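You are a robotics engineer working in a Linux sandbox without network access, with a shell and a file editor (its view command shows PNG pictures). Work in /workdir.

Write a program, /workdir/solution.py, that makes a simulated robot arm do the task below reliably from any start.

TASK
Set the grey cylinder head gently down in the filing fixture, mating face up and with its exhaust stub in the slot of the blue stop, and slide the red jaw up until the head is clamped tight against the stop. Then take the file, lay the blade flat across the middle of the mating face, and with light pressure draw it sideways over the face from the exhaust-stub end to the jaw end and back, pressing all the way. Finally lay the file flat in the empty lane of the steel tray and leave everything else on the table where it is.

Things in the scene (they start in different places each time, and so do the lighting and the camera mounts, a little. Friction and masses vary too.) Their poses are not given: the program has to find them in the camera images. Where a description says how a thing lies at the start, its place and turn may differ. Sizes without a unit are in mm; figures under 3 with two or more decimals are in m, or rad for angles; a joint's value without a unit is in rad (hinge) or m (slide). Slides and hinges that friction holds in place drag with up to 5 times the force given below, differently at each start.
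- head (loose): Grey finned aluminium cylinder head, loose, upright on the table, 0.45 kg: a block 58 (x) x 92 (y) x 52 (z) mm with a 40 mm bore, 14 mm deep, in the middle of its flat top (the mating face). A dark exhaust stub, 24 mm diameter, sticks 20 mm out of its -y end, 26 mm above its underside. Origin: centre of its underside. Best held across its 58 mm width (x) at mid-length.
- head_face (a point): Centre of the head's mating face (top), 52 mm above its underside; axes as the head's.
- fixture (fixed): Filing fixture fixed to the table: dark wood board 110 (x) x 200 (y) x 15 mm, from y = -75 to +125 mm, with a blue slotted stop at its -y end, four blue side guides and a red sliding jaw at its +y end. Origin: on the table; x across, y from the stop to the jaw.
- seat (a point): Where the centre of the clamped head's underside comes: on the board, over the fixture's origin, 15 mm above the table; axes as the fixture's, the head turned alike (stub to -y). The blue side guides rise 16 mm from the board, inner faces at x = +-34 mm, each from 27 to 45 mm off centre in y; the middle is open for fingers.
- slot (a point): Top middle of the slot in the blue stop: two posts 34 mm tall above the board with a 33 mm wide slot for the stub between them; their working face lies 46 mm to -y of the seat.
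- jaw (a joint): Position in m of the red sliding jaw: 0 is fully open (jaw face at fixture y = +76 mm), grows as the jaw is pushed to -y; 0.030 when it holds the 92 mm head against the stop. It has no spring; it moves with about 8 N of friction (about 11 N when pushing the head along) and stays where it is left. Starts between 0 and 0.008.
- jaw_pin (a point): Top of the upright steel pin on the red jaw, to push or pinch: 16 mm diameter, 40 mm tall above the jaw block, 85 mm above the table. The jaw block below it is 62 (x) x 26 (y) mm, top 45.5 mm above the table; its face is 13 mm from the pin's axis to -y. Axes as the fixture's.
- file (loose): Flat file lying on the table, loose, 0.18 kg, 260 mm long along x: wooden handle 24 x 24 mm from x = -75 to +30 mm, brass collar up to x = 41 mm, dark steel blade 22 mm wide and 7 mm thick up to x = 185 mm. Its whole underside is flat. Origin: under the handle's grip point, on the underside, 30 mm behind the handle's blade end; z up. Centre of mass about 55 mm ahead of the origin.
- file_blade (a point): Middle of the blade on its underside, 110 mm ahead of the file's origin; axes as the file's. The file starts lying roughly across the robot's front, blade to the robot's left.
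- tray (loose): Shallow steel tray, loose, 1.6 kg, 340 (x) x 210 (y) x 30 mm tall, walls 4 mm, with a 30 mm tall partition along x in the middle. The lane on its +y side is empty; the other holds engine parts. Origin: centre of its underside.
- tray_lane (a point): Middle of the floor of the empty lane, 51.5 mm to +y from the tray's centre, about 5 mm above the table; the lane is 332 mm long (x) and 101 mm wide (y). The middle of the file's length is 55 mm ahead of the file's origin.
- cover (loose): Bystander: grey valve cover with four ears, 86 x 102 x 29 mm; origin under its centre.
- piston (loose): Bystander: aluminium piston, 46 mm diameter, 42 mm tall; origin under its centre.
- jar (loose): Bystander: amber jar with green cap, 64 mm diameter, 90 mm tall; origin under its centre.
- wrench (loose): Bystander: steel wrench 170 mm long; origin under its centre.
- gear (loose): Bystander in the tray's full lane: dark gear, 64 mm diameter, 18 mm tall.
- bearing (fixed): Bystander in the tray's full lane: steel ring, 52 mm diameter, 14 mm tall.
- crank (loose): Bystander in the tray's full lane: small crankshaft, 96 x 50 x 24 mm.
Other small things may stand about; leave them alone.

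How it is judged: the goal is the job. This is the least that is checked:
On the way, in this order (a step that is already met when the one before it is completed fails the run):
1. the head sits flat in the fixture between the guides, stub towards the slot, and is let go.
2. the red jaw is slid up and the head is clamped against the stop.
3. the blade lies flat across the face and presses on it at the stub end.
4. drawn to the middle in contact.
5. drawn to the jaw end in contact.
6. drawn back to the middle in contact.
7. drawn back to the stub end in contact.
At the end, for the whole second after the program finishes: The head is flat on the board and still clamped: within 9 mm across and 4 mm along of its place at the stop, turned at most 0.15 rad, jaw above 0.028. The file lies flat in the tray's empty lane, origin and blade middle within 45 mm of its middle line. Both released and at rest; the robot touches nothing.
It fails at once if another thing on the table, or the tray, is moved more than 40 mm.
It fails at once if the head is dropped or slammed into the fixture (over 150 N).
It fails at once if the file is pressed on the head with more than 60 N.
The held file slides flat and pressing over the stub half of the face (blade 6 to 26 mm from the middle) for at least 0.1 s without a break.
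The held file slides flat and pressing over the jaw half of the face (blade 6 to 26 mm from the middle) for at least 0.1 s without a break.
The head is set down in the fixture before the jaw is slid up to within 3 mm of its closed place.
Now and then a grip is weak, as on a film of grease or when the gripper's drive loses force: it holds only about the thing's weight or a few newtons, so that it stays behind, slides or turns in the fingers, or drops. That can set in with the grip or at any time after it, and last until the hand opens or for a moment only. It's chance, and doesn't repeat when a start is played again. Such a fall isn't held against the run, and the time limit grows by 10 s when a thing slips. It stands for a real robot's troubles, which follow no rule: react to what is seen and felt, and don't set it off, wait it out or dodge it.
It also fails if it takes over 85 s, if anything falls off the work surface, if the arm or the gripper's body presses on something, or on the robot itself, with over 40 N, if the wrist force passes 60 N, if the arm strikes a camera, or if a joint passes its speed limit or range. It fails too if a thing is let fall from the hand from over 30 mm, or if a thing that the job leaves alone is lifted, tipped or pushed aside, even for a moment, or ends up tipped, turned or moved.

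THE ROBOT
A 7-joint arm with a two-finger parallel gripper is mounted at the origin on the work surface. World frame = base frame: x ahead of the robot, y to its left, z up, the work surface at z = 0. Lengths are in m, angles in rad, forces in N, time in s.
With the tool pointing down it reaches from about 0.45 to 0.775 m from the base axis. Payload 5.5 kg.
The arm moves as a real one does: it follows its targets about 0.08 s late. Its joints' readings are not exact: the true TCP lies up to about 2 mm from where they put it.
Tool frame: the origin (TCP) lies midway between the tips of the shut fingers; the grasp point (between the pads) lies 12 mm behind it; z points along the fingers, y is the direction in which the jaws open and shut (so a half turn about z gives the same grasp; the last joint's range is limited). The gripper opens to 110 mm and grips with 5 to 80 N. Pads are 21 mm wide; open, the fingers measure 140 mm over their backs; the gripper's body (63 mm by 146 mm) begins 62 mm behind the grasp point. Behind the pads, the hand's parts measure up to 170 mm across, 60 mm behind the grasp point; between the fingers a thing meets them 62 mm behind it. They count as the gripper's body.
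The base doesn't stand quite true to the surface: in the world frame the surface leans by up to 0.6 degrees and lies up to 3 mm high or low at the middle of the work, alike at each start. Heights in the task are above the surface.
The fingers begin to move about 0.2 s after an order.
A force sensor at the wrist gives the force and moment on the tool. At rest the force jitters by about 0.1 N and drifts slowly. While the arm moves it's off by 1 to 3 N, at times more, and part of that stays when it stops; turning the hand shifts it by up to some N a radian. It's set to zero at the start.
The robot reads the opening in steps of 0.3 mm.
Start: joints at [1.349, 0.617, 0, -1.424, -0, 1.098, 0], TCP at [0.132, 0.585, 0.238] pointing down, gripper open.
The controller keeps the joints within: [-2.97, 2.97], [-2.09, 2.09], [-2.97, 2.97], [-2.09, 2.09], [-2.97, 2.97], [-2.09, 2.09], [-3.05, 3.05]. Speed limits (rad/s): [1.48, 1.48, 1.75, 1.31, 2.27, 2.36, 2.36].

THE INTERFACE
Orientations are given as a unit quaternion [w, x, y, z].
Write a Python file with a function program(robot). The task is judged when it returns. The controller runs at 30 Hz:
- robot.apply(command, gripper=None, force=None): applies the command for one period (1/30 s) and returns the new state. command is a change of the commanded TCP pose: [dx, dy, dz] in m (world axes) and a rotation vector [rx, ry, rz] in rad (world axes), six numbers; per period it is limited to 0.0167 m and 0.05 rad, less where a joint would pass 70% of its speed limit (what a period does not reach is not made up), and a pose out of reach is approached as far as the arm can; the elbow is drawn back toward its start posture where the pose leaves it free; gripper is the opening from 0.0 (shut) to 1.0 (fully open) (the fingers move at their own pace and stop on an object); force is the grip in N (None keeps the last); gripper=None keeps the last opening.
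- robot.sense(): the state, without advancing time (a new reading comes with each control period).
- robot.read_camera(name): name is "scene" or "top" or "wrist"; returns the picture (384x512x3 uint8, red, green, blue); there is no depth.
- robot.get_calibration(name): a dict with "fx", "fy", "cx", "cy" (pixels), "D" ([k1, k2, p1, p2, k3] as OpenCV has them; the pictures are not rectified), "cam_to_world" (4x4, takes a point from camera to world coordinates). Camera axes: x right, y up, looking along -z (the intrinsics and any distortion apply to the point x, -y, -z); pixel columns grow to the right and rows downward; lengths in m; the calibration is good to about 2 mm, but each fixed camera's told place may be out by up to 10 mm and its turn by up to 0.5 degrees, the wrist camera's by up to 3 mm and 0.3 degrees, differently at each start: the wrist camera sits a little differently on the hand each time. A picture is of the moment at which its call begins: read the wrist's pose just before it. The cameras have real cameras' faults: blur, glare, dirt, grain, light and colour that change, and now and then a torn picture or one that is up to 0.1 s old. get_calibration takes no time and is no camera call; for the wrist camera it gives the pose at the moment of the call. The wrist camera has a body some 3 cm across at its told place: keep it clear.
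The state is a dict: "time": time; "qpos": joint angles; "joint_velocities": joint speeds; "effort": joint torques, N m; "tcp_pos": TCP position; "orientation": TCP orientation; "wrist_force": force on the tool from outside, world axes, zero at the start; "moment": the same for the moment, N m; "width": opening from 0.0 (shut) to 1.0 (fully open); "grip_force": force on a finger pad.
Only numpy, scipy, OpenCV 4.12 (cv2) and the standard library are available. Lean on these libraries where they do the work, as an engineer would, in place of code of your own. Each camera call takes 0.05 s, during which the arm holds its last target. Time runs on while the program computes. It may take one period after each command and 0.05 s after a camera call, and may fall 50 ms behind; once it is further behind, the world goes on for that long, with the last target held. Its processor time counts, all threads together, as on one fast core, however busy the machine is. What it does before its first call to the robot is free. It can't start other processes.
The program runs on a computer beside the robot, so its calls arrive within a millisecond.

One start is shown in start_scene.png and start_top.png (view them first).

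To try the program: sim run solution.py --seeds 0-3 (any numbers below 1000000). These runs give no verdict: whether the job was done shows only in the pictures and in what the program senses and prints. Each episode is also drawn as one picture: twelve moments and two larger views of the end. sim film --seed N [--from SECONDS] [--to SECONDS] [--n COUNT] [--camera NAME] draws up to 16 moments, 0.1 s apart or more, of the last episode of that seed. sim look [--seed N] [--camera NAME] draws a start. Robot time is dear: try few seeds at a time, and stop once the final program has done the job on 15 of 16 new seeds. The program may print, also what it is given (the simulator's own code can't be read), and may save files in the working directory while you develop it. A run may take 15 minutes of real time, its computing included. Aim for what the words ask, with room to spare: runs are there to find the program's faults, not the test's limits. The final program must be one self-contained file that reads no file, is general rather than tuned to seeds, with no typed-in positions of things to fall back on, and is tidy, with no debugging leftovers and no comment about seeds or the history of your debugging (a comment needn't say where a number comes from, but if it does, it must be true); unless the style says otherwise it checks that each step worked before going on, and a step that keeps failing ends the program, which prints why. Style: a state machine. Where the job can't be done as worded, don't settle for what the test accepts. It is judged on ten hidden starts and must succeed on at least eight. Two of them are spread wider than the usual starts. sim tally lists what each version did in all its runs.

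View /workdir/start_scene.png

View /workdir/start_top.png

```bash
cd /workdir; ls -la; sim --help; sim run --help; sim film --help; sim look --help; nproc; python3 -c "import cv2,scipy,numpy;print(cv2.__version__,scipy.__version__,numpy.__version__)"
```

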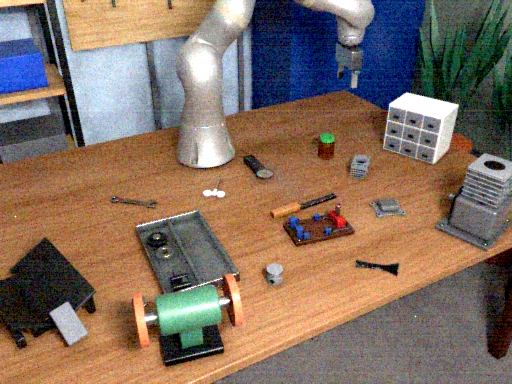

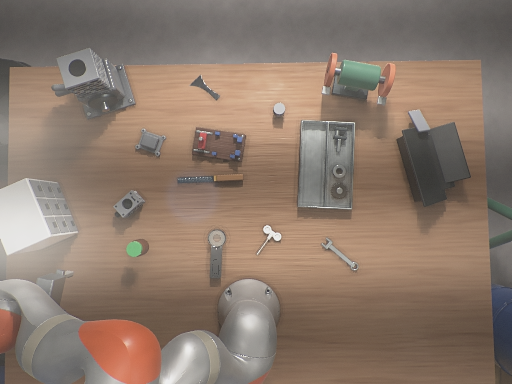

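```text
total 660
drwxr-xr-x  3 agent agent   4096 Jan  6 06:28 .
drwxr-xr-x 23 root  root    4096 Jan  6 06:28 ..
drwxr-xr-x  2 agent agent   4096 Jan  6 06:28 pics
-rw-r--r--  1 agent agent 419685 Jan  1  1970 start_scene.png
-rw-r--r--  1 agent agent 238169 Jan  1  1970 start_top.png
usage: sim [-h] {run,look,film,tally} ...

positional arguments:
  {run,look,film,tally}

options:
  -h, --help            show this help message and exit
usage: sim run [-h] [--seeds SEEDS] [--film] program

positional arguments:
  program

options:
  -h, --help     show this help message and exit
  --seeds SEEDS
  --film
usage: sim film [-h] [--seed SEED] [--from START] [--to STOP] [--n N]
                [--camera CAMERA]

options:
  -h, --help       show this help message and exit
  --seed SEED
  --from START
  --to STOP
  --n N
  --camera CAMERA
usage: sim look [-h] [--seed SEED] [--camera CAMERA]

options:
  -h, --help       show this help message and exit
  --seed SEED
  --camera CAMERA
4
4.12.0 1.16.1 2.3.5
```

```bash
cd /workdir; for s in 0 1 2 3 4 5 6 7; do sim look --seed $s --camera top; done; sim look --seed 0 --camera wrist; ls pics; sim tally
```

```text
picture: /workdir/pics/look_1.png
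picture: /workdir/pics/look_2.png
picture: /workdir/pics/look_3.png
picture: /workdir/pics/look_4.png
picture: /workdir/pics/look_5.png
picture: /workdir/pics/look_6.png
picture: /workdir/pics/look_7.png
picture: /workdir/pics/look_8.png
picture: /workdir/pics/look_9.png
look_1.png
look_2.png
look_3.png
look_4.png
look_5.png
look_6.png
look_7.png
look_8.png
look_9.png
no runs yet
```

```bash
cd /workdir; python3 -c "
import cv2,numpy as np
im=[cv2.imread(f'pics/look_{i}.png') for i in range(1,10)]
print([i.shape for i in im])
im=[cv2.resize(i,(640,480)) for i in im]
cv2.imwrite('m.png',np.vstack([np.hstack(im[i:i+3]) for i in (0,3,6)]))"
```

View /workdir/m.png

```text
[(384, 512, 3), (384, 512, 3), (384, 512, 3), (384, 512, 3), (384, 512, 3), (384, 512, 3), (384, 512, 3), (384, 512, 3), (384, 512, 3)]
```

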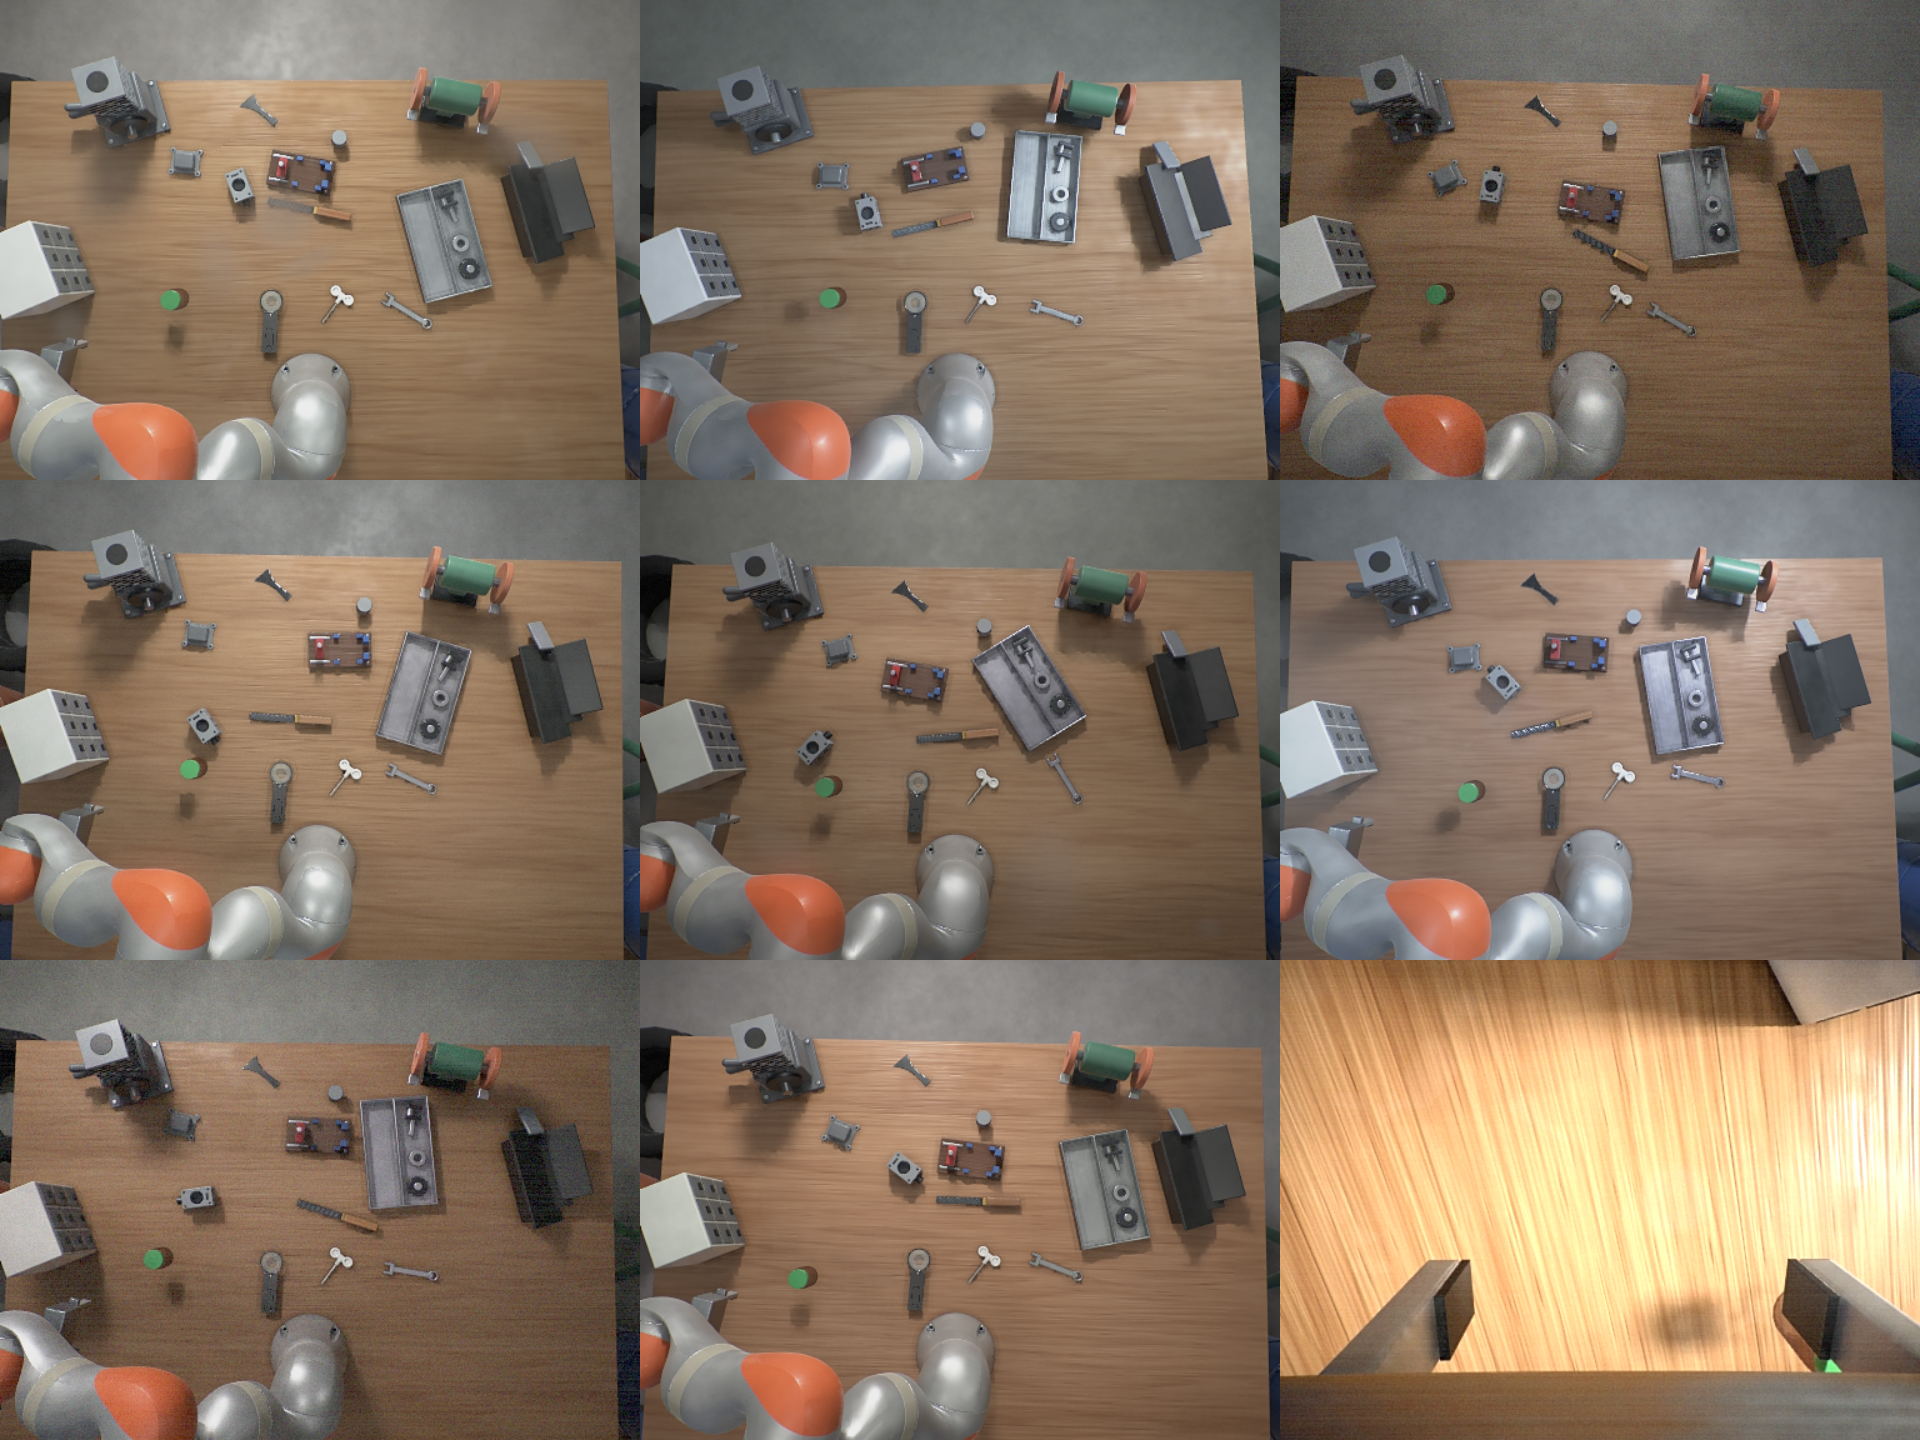

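```bash
cd /workdir; mkdir -p d; cat > probe.py <<'E'
import numpy as np, cv2, pickle, time
def program(robot):
    np.set_printoptions(precision=4,suppress=True)
    s=robot.sense(); print(s)
    out={}
    for n in ("scene","top","wrist"):
        c=robot.get_calibration(n); print(n,c)
        out[n]=(c,[robot.read_camera(n) for _ in range(4)])
    out['s']=s
    pickle.dump(out,open(f'd/p_{time.time():.2f}.pkl','wb'))
E
sim run probe.py --seeds 0; ls d pics
```

```text
seed 0: ran (1.9 s)
  peaks (forces smoothed over 0.04 s; joint_speed as a share of its limit): {'wrist_N': 0.04, 'joint_speed': 0.0}
  printed:
    {'time': 0.0, 'qpos': array([ 1.349 ,  0.6173,  0.    , -1.4244, -0.    ,  1.0983,  0.    ]), 'joint_velocities': array([-0.0022, -0.0012, -0.0013, -0.0001,  0.0008,  0.0038,  0.0002]), 'effort': array([ -0.1573, -60.1315,  -0.543 ,  24.8028,  -0.6566,  -0.0242,
             0.0116]), 'tcp_pos': array([0.132 , 0.5853, 0.2375]), 'orientation': array([ 0.0006, -0.6245,  0.781 ,  0.0005]), 'wrist_force': array([0., 0., 0.]), 'moment': array([-0.0014, -0.0009, -0.0021]), 'grip_force': 0.0, 'width': 1.0005882352941178}
    scene {'fx': 493.3333333333333, 'fy': 493.3333333333333, 'cx': 255.5, 'cy': 191.5, 'D': array([0., 0., 0., 0., 0.]), 'cam_to_world': array([[ 0.4799, -0.4749,  0.7377,  1.6623],
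           [ 0.8773,  0.2576, -0.4049, -0.671 ],
           [ 0.0023,  0.8415,  0.5403,  0.9679],
           [ 0.    ,  0.    ,  0.    ,  1.    ]])}
    top {'fx': 364.15999999999997, 'fy': 364.15999999999997, 'cx': 255.5, 'cy': 191.5, 'D': array([-0.,  0.,  0.,  0.,  0.]), 'cam_to_world': array([[-0.0102,  0.9982, -0.0593,  0.3913],
           [-0.9999, -0.01  ,  0.0038, -0.0216],
           [ 0.0032,  0.0593,  0.9982,  1.4179],
           [ 0.    ,  0.    ,  0.    ,  1.    ]])}
    wrist {'fx': 337.7066666666667, 'fy': 337.7066666666667, 'cx': 253.15333333333334, 'cy': 191.60666666666665, 'D': array([0.043, 0.   , 0.   , 0.   , 0.   ]), 'cam_to_world': array([[ 0.9755,  0.2121,  0.0581,  0.137 ],
           [-0.2199,  0.9405,  0.2591,  0.6529],
           [ 0.0003, -0.2655,  0.9641,  0.3757],
           [ 0.    ,  0.    ,  0.    ,  1.    ]])}
1 run
d:
p_1799216950.53.pkl

pics:
look_1.png
look_2.png
look_3.png
look_4.png
look_5.png
look_6.png
look_7.png
look_8.png
look_9.png
```

```bash
cd /workdir; mkdir -p tops; for s in $(seq 0 59); do f=$(sim look --seed $s --camera top | sed 's/picture: //'); mv $f tops/$s.png; done; python3 -c "
import cv2,numpy as np
im=[cv2.imread(f'tops/{i}.png')[70:290,90:430] for i in range(8,38)]
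cv2.imwrite('m.png',np.vstack([np.hstack(im[i:i+5]) for i in range(0,30,5)]))
im=[cv2.resize(cv2.imread(f'tops/{i}.png')[80:260,110:410],None,fx=3,fy=3,interpolation=cv2.INTER_CUBIC) for i in (0,2,4,6)]
cv2.imwrite('m2.png',np.vstack([np.hstack(im[i:i+2]) for i in range(0,4,2)]))"
```

View /workdir/m.png

View /workdir/m2.png

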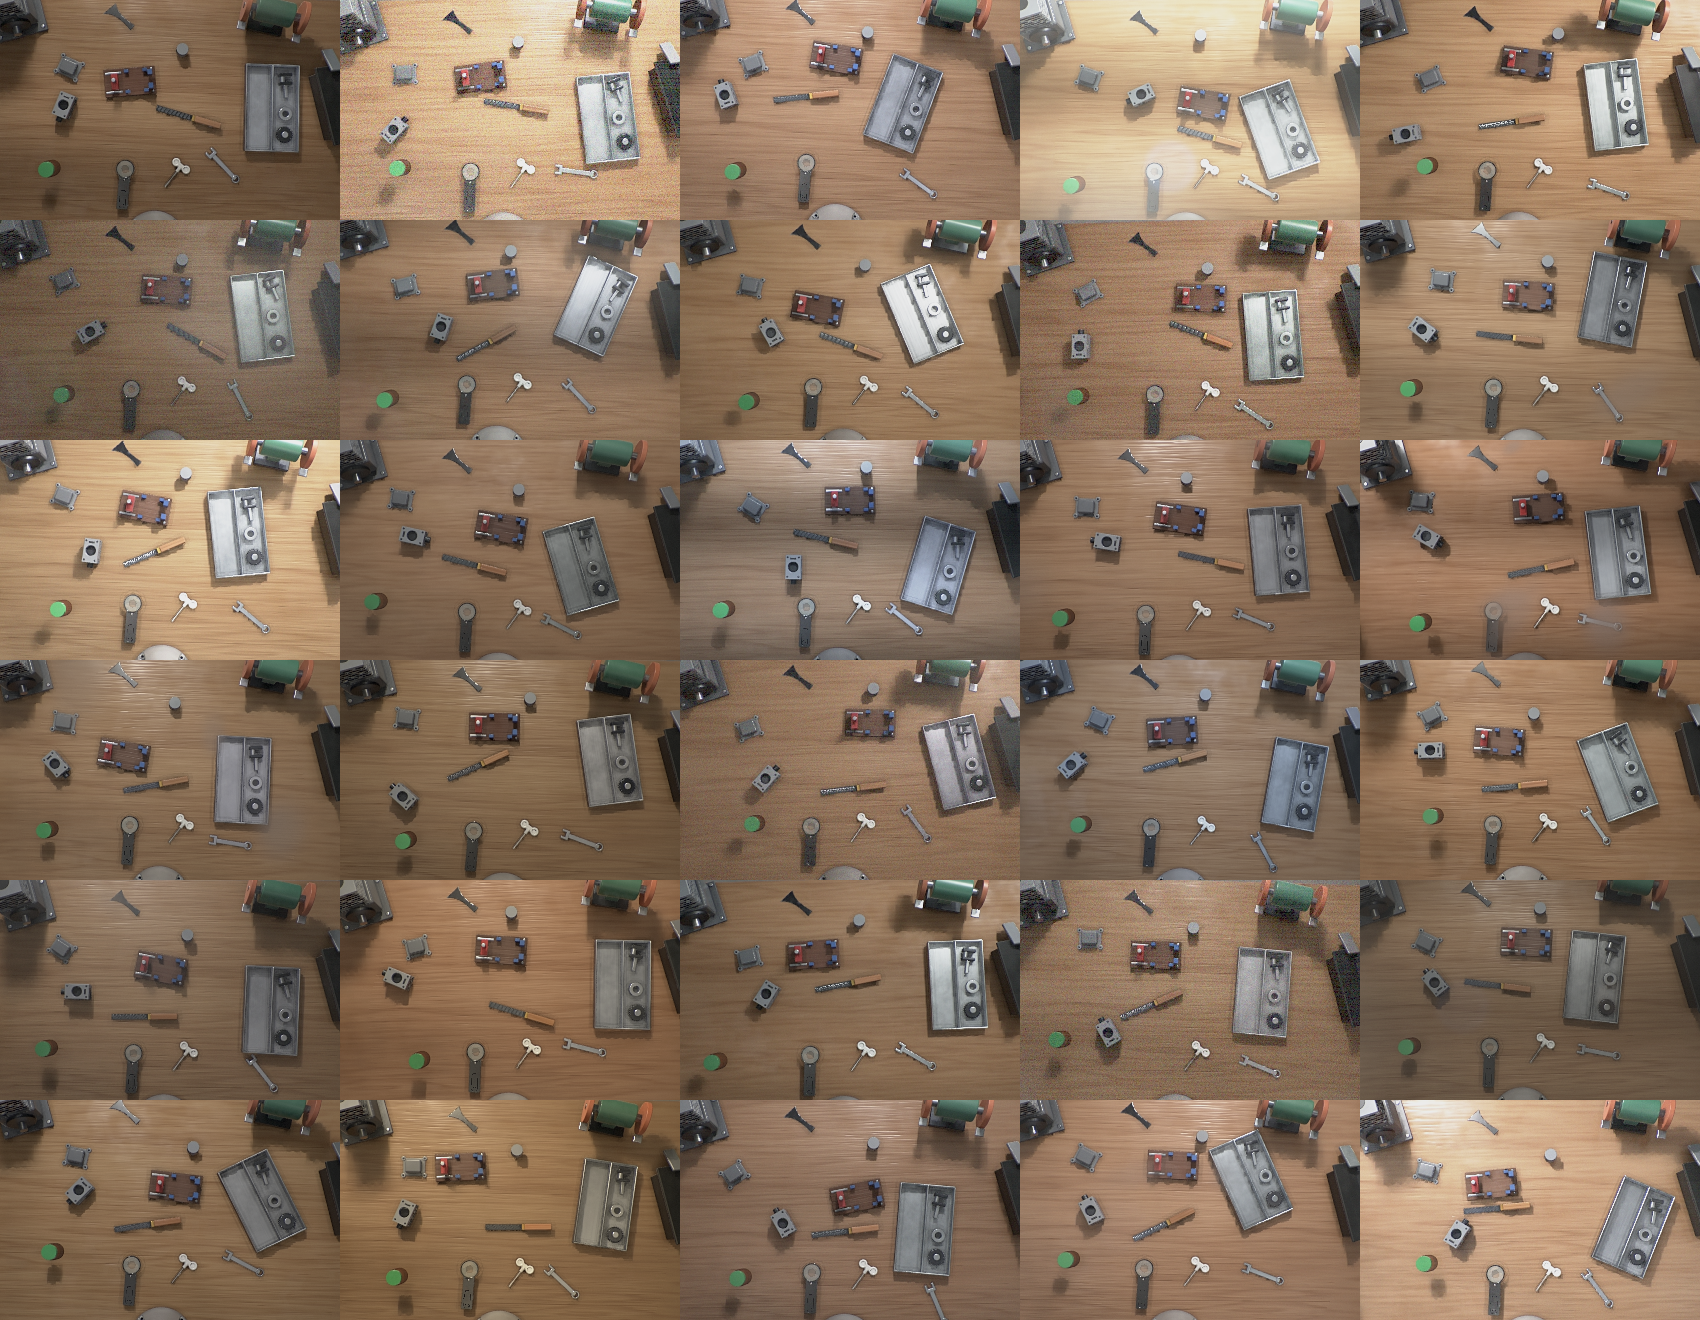

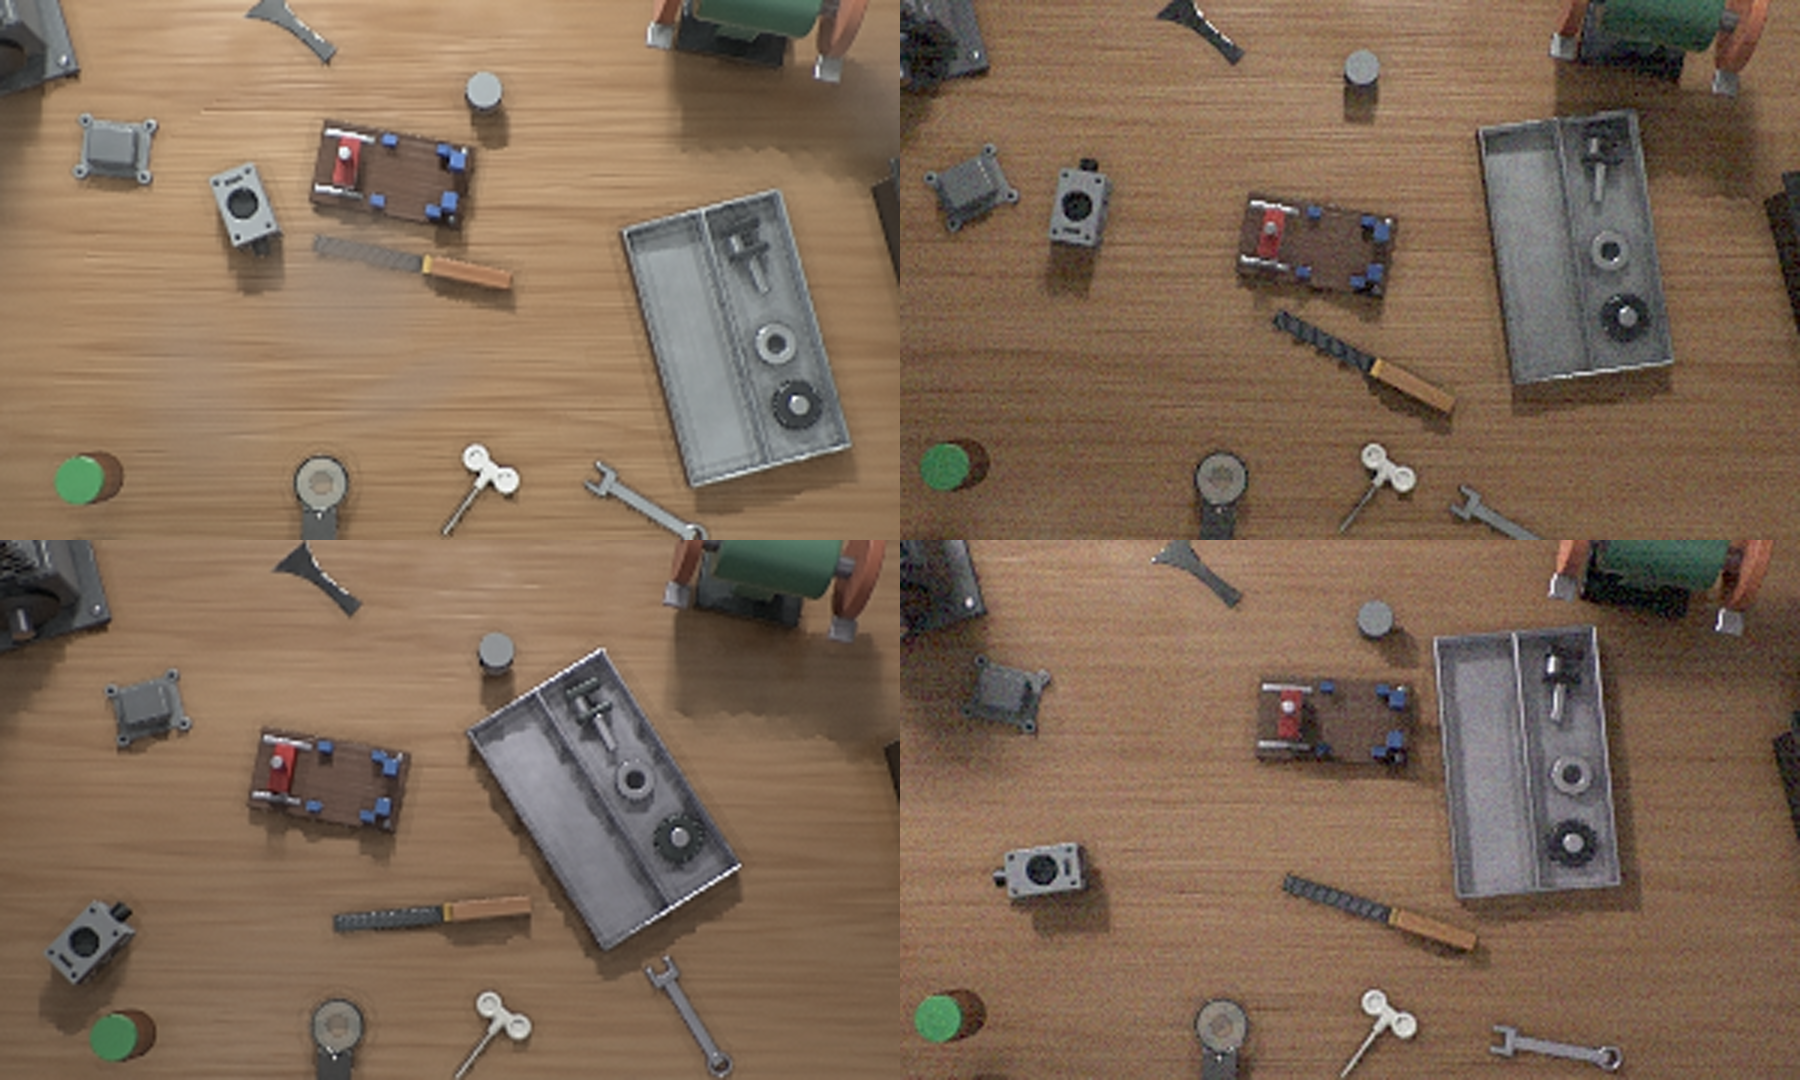

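```bash
cd /workdir; cat > probe.py <<'E'
import numpy as np, cv2, pickle, time
from scipy.spatial.transform import Rotation as R
log=[]
def rot(s): return R.from_quat(s['orientation'],scalar_first=True)
def down(psi): return R.from_euler('z',psi+np.pi)*R.from_euler('x',np.pi)
def ap(robot,c,**k):
    s=robot.apply(c,**k); log.append((np.array(c),s)); return s
def move(robot,p,psi,v=.3,w=1.2):
    for it in range(2):
        s=robot.sense(); d=np.array(p)-s['tcp_pos']; r=(down(psi)*rot(s).inv()).as_rotvec()
        n=int(max(np.linalg.norm(d)/v,np.linalg.norm(r)/w,.1)*1.5*30)+1
        u=np.linspace(0,1,n+1); u=np.diff(3*u*u-2*u**3)
        for k in u: ap(robot,np.r_[d,r]*k)
        for k in range(8): s=ap(robot,np.zeros(6))
        print(it,round(s['time'],2),(np.array(p)-s['tcp_pos'])*1e3,(down(psi)*rot(s).inv()).as_rotvec(),s['qpos'],s['wrist_force'],s['moment'])
def px(c,u,v,z):
    T=c['cam_to_world']; d=T[:3,:3]@[(u-c['cx'])/c['fx'],-(v-c['cy'])/c['fy'],-1]
    return T[:3,3]+d*(z-T[2,3])/d[2]
def program(robot):
    np.set_printoptions(precision=3,suppress=True,linewidth=200)
    c=robot.get_calibration('top'); shots=[]
    def shot(n): shots.append((n,robot.get_calibration('wrist'),robot.read_camera('wrist'),robot.sense()))
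    h=px(c,190.5,147.5,.052); f=px(c,241,138,.015); fl=px(c,255,169,.02); t=px(c,345,195,0)
    print(h,f,fl,t)
    move(robot,[h[0],h[1]-.01,.15],.3); shot('head')
    move(robot,[f[0],f[1]-.01,.15],1.4); shot('fix')
    move(robot,[f[0],f[1]-.01,.11],1.4); shot('fix')
    move(robot,[f[0],f[1]+.01,.15],0); 
    move(robot,[f[0],f[1]+.01,.15],-1.7); shot('fix')
    move(robot,[fl[0],fl[1],.17],0); shot('file')
    move(robot,[fl[0],fl[1]-.04,.15],1.4); shot('file')
    move(robot,[t[0],t[1],.25],.2); shot('tray')
    pickle.dump((shots,log),open('d/probe.pkl','wb'))
E
sim run probe.py --seeds 0; python3 -c "
import cv2,numpy as np,pickle
s,l=pickle.load(open('d/probe.pkl','rb'))
im=[cv2.resize(x[2][...,::-1],None,fx=1.3,fy=1.3) for x in s];im+=[im[0]*0]*2
cv2.imwrite('m.png',np.vstack([np.hstack(im[i:i+3]) for i in (0,3,6)]))"
```

View /workdir/m.png

```text
seed 0: ran (21.65 s)
  peaks (forces smoothed over 0.04 s; joint_speed as a share of its limit): {'wrist_N': 4.46, 'joint_speed': 0.57}
  printed:
    [0.642 0.217 0.052] [0.684 0.027 0.015] [ 0.561 -0.026  0.02 ] [ 0.458 -0.376  0.   ]
    0 3.5 [-0.001  0.009  0.007] [ 0. -0. -0.] [ 0.396  0.887 -0.153 -1.194  0.135  1.07  -0.065] [ 5.385 -4.518  0.046] [-0.148 -0.181  0.051]
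    1 3.93 [-0.001 -0.003 -0.006] [-0.  0.  0.] [ 0.383  0.885 -0.128 -1.194  0.113  1.069 -0.053] [ 5.197 -4.659 -0.344] [-0.149 -0.183  0.051]
    0 5.65 [-0.007  0.005  0.004] [0. 0. 0.] [-0.028  0.906  0.1   -1.151 -0.089  1.088 -1.325] [-0.669  0.196 -0.037] [0.016 0.016 0.   ]
    1 6.08 [ 0.011 -0.013  0.003] [ 0. -0. -0.] [-0.02   0.905  0.084 -1.151 -0.075  1.088 -1.333] [-0.415  0.181 -0.276] [0.016 0.018 0.003]
    0 6.63 [ 0.029 -0.001  0.038] [-0. -0. -0.] [-0.01   0.956  0.067 -1.165 -0.064  1.022 -1.339] [-0.689  0.393  0.152] [ 0.022  0.023 -0.003]
    1 7.07 [-0.028  0.006 -0.036] [0. 0. 0.] [-0.005  0.956  0.056 -1.165 -0.054  1.022 -1.344] [-0.652  0.344  0.088] [0.026 0.023 0.001]
    0 9.15 [0.001 0.005 0.008] [ 0. -0. -0.] [ 0.148  0.912 -0.176 -1.148  0.157  1.094 -0.033] [ 5.768 -7.278 -0.174] [-0.237 -0.203  0.078]
    1 9.58 [ 0.    -0.003 -0.004] [-0.  0.  0.] [ 0.133  0.91  -0.148 -1.148  0.132  1.092 -0.019] [ 5.753 -7.234 -0.147] [-0.233 -0.204  0.073]
    0 11.98 [0.001 0.013 0.004] [ 0. -0. -0.] [ 0.201  0.922 -0.279 -1.148  0.248  1.103  1.617] [ -1.683 -14.697  -0.169] [-0.493  0.055  0.135]
    1 12.42 [-0.002 -0.007 -0.004] [-0.  0.  0.] [ 0.178  0.917 -0.234 -1.148  0.208  1.099  1.639] [ -1.98  -14.681  -0.518] [-0.494  0.059  0.143]
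    0 14.87 [-0.008 -0.002 -0.01 ] [-0. -0.  0.] [-0.156  0.633  0.155 -1.606 -0.116  0.911  0.04 ] [ 6.028 -6.687 -0.459] [-0.22  -0.214  0.073]
    1 15.3 [ 0.002 -0.01   0.009] [-0. -0. -0.] [-0.14   0.632  0.133 -1.606 -0.099  0.91   0.028] [ 6.217 -6.888 -0.412] [-0.223 -0.212  0.072]
    0 17.38 [0.006 0.004 0.004] [-0. -0.  0.] [-0.318  0.682  0.286 -1.605 -0.231  0.888 -1.346] [-0.373  0.18  -0.047] [ 0.023  0.015 -0.001]
    1 17.82 [-0.003 -0.003  0.001] [ 0.  0. -0.] [-0.289  0.677  0.245 -1.605 -0.198  0.883 -1.37 ] [-0.761  0.12  -0.09 ] [ 0.02   0.028 -0.003]
    0 19.87 [-0.003  0.011  0.005] [ 0.  0. -0.] [-0.621  0.591 -0.1   -1.436  0.062  1.117 -0.931] [ 5.748 -5.516  0.26 ] [-0.169 -0.201  0.065]
    1 20.3 [ 0.003 -0.011 -0.004] [-0. -0.  0.] [-0.63   0.591 -0.085 -1.436  0.053  1.117 -0.924] [ 5.732 -5.216  0.427] [-0.16  -0.201  0.06 ]
seed 0 drawn, picture: /workdir/pics/film_2_0.png
1 run
```

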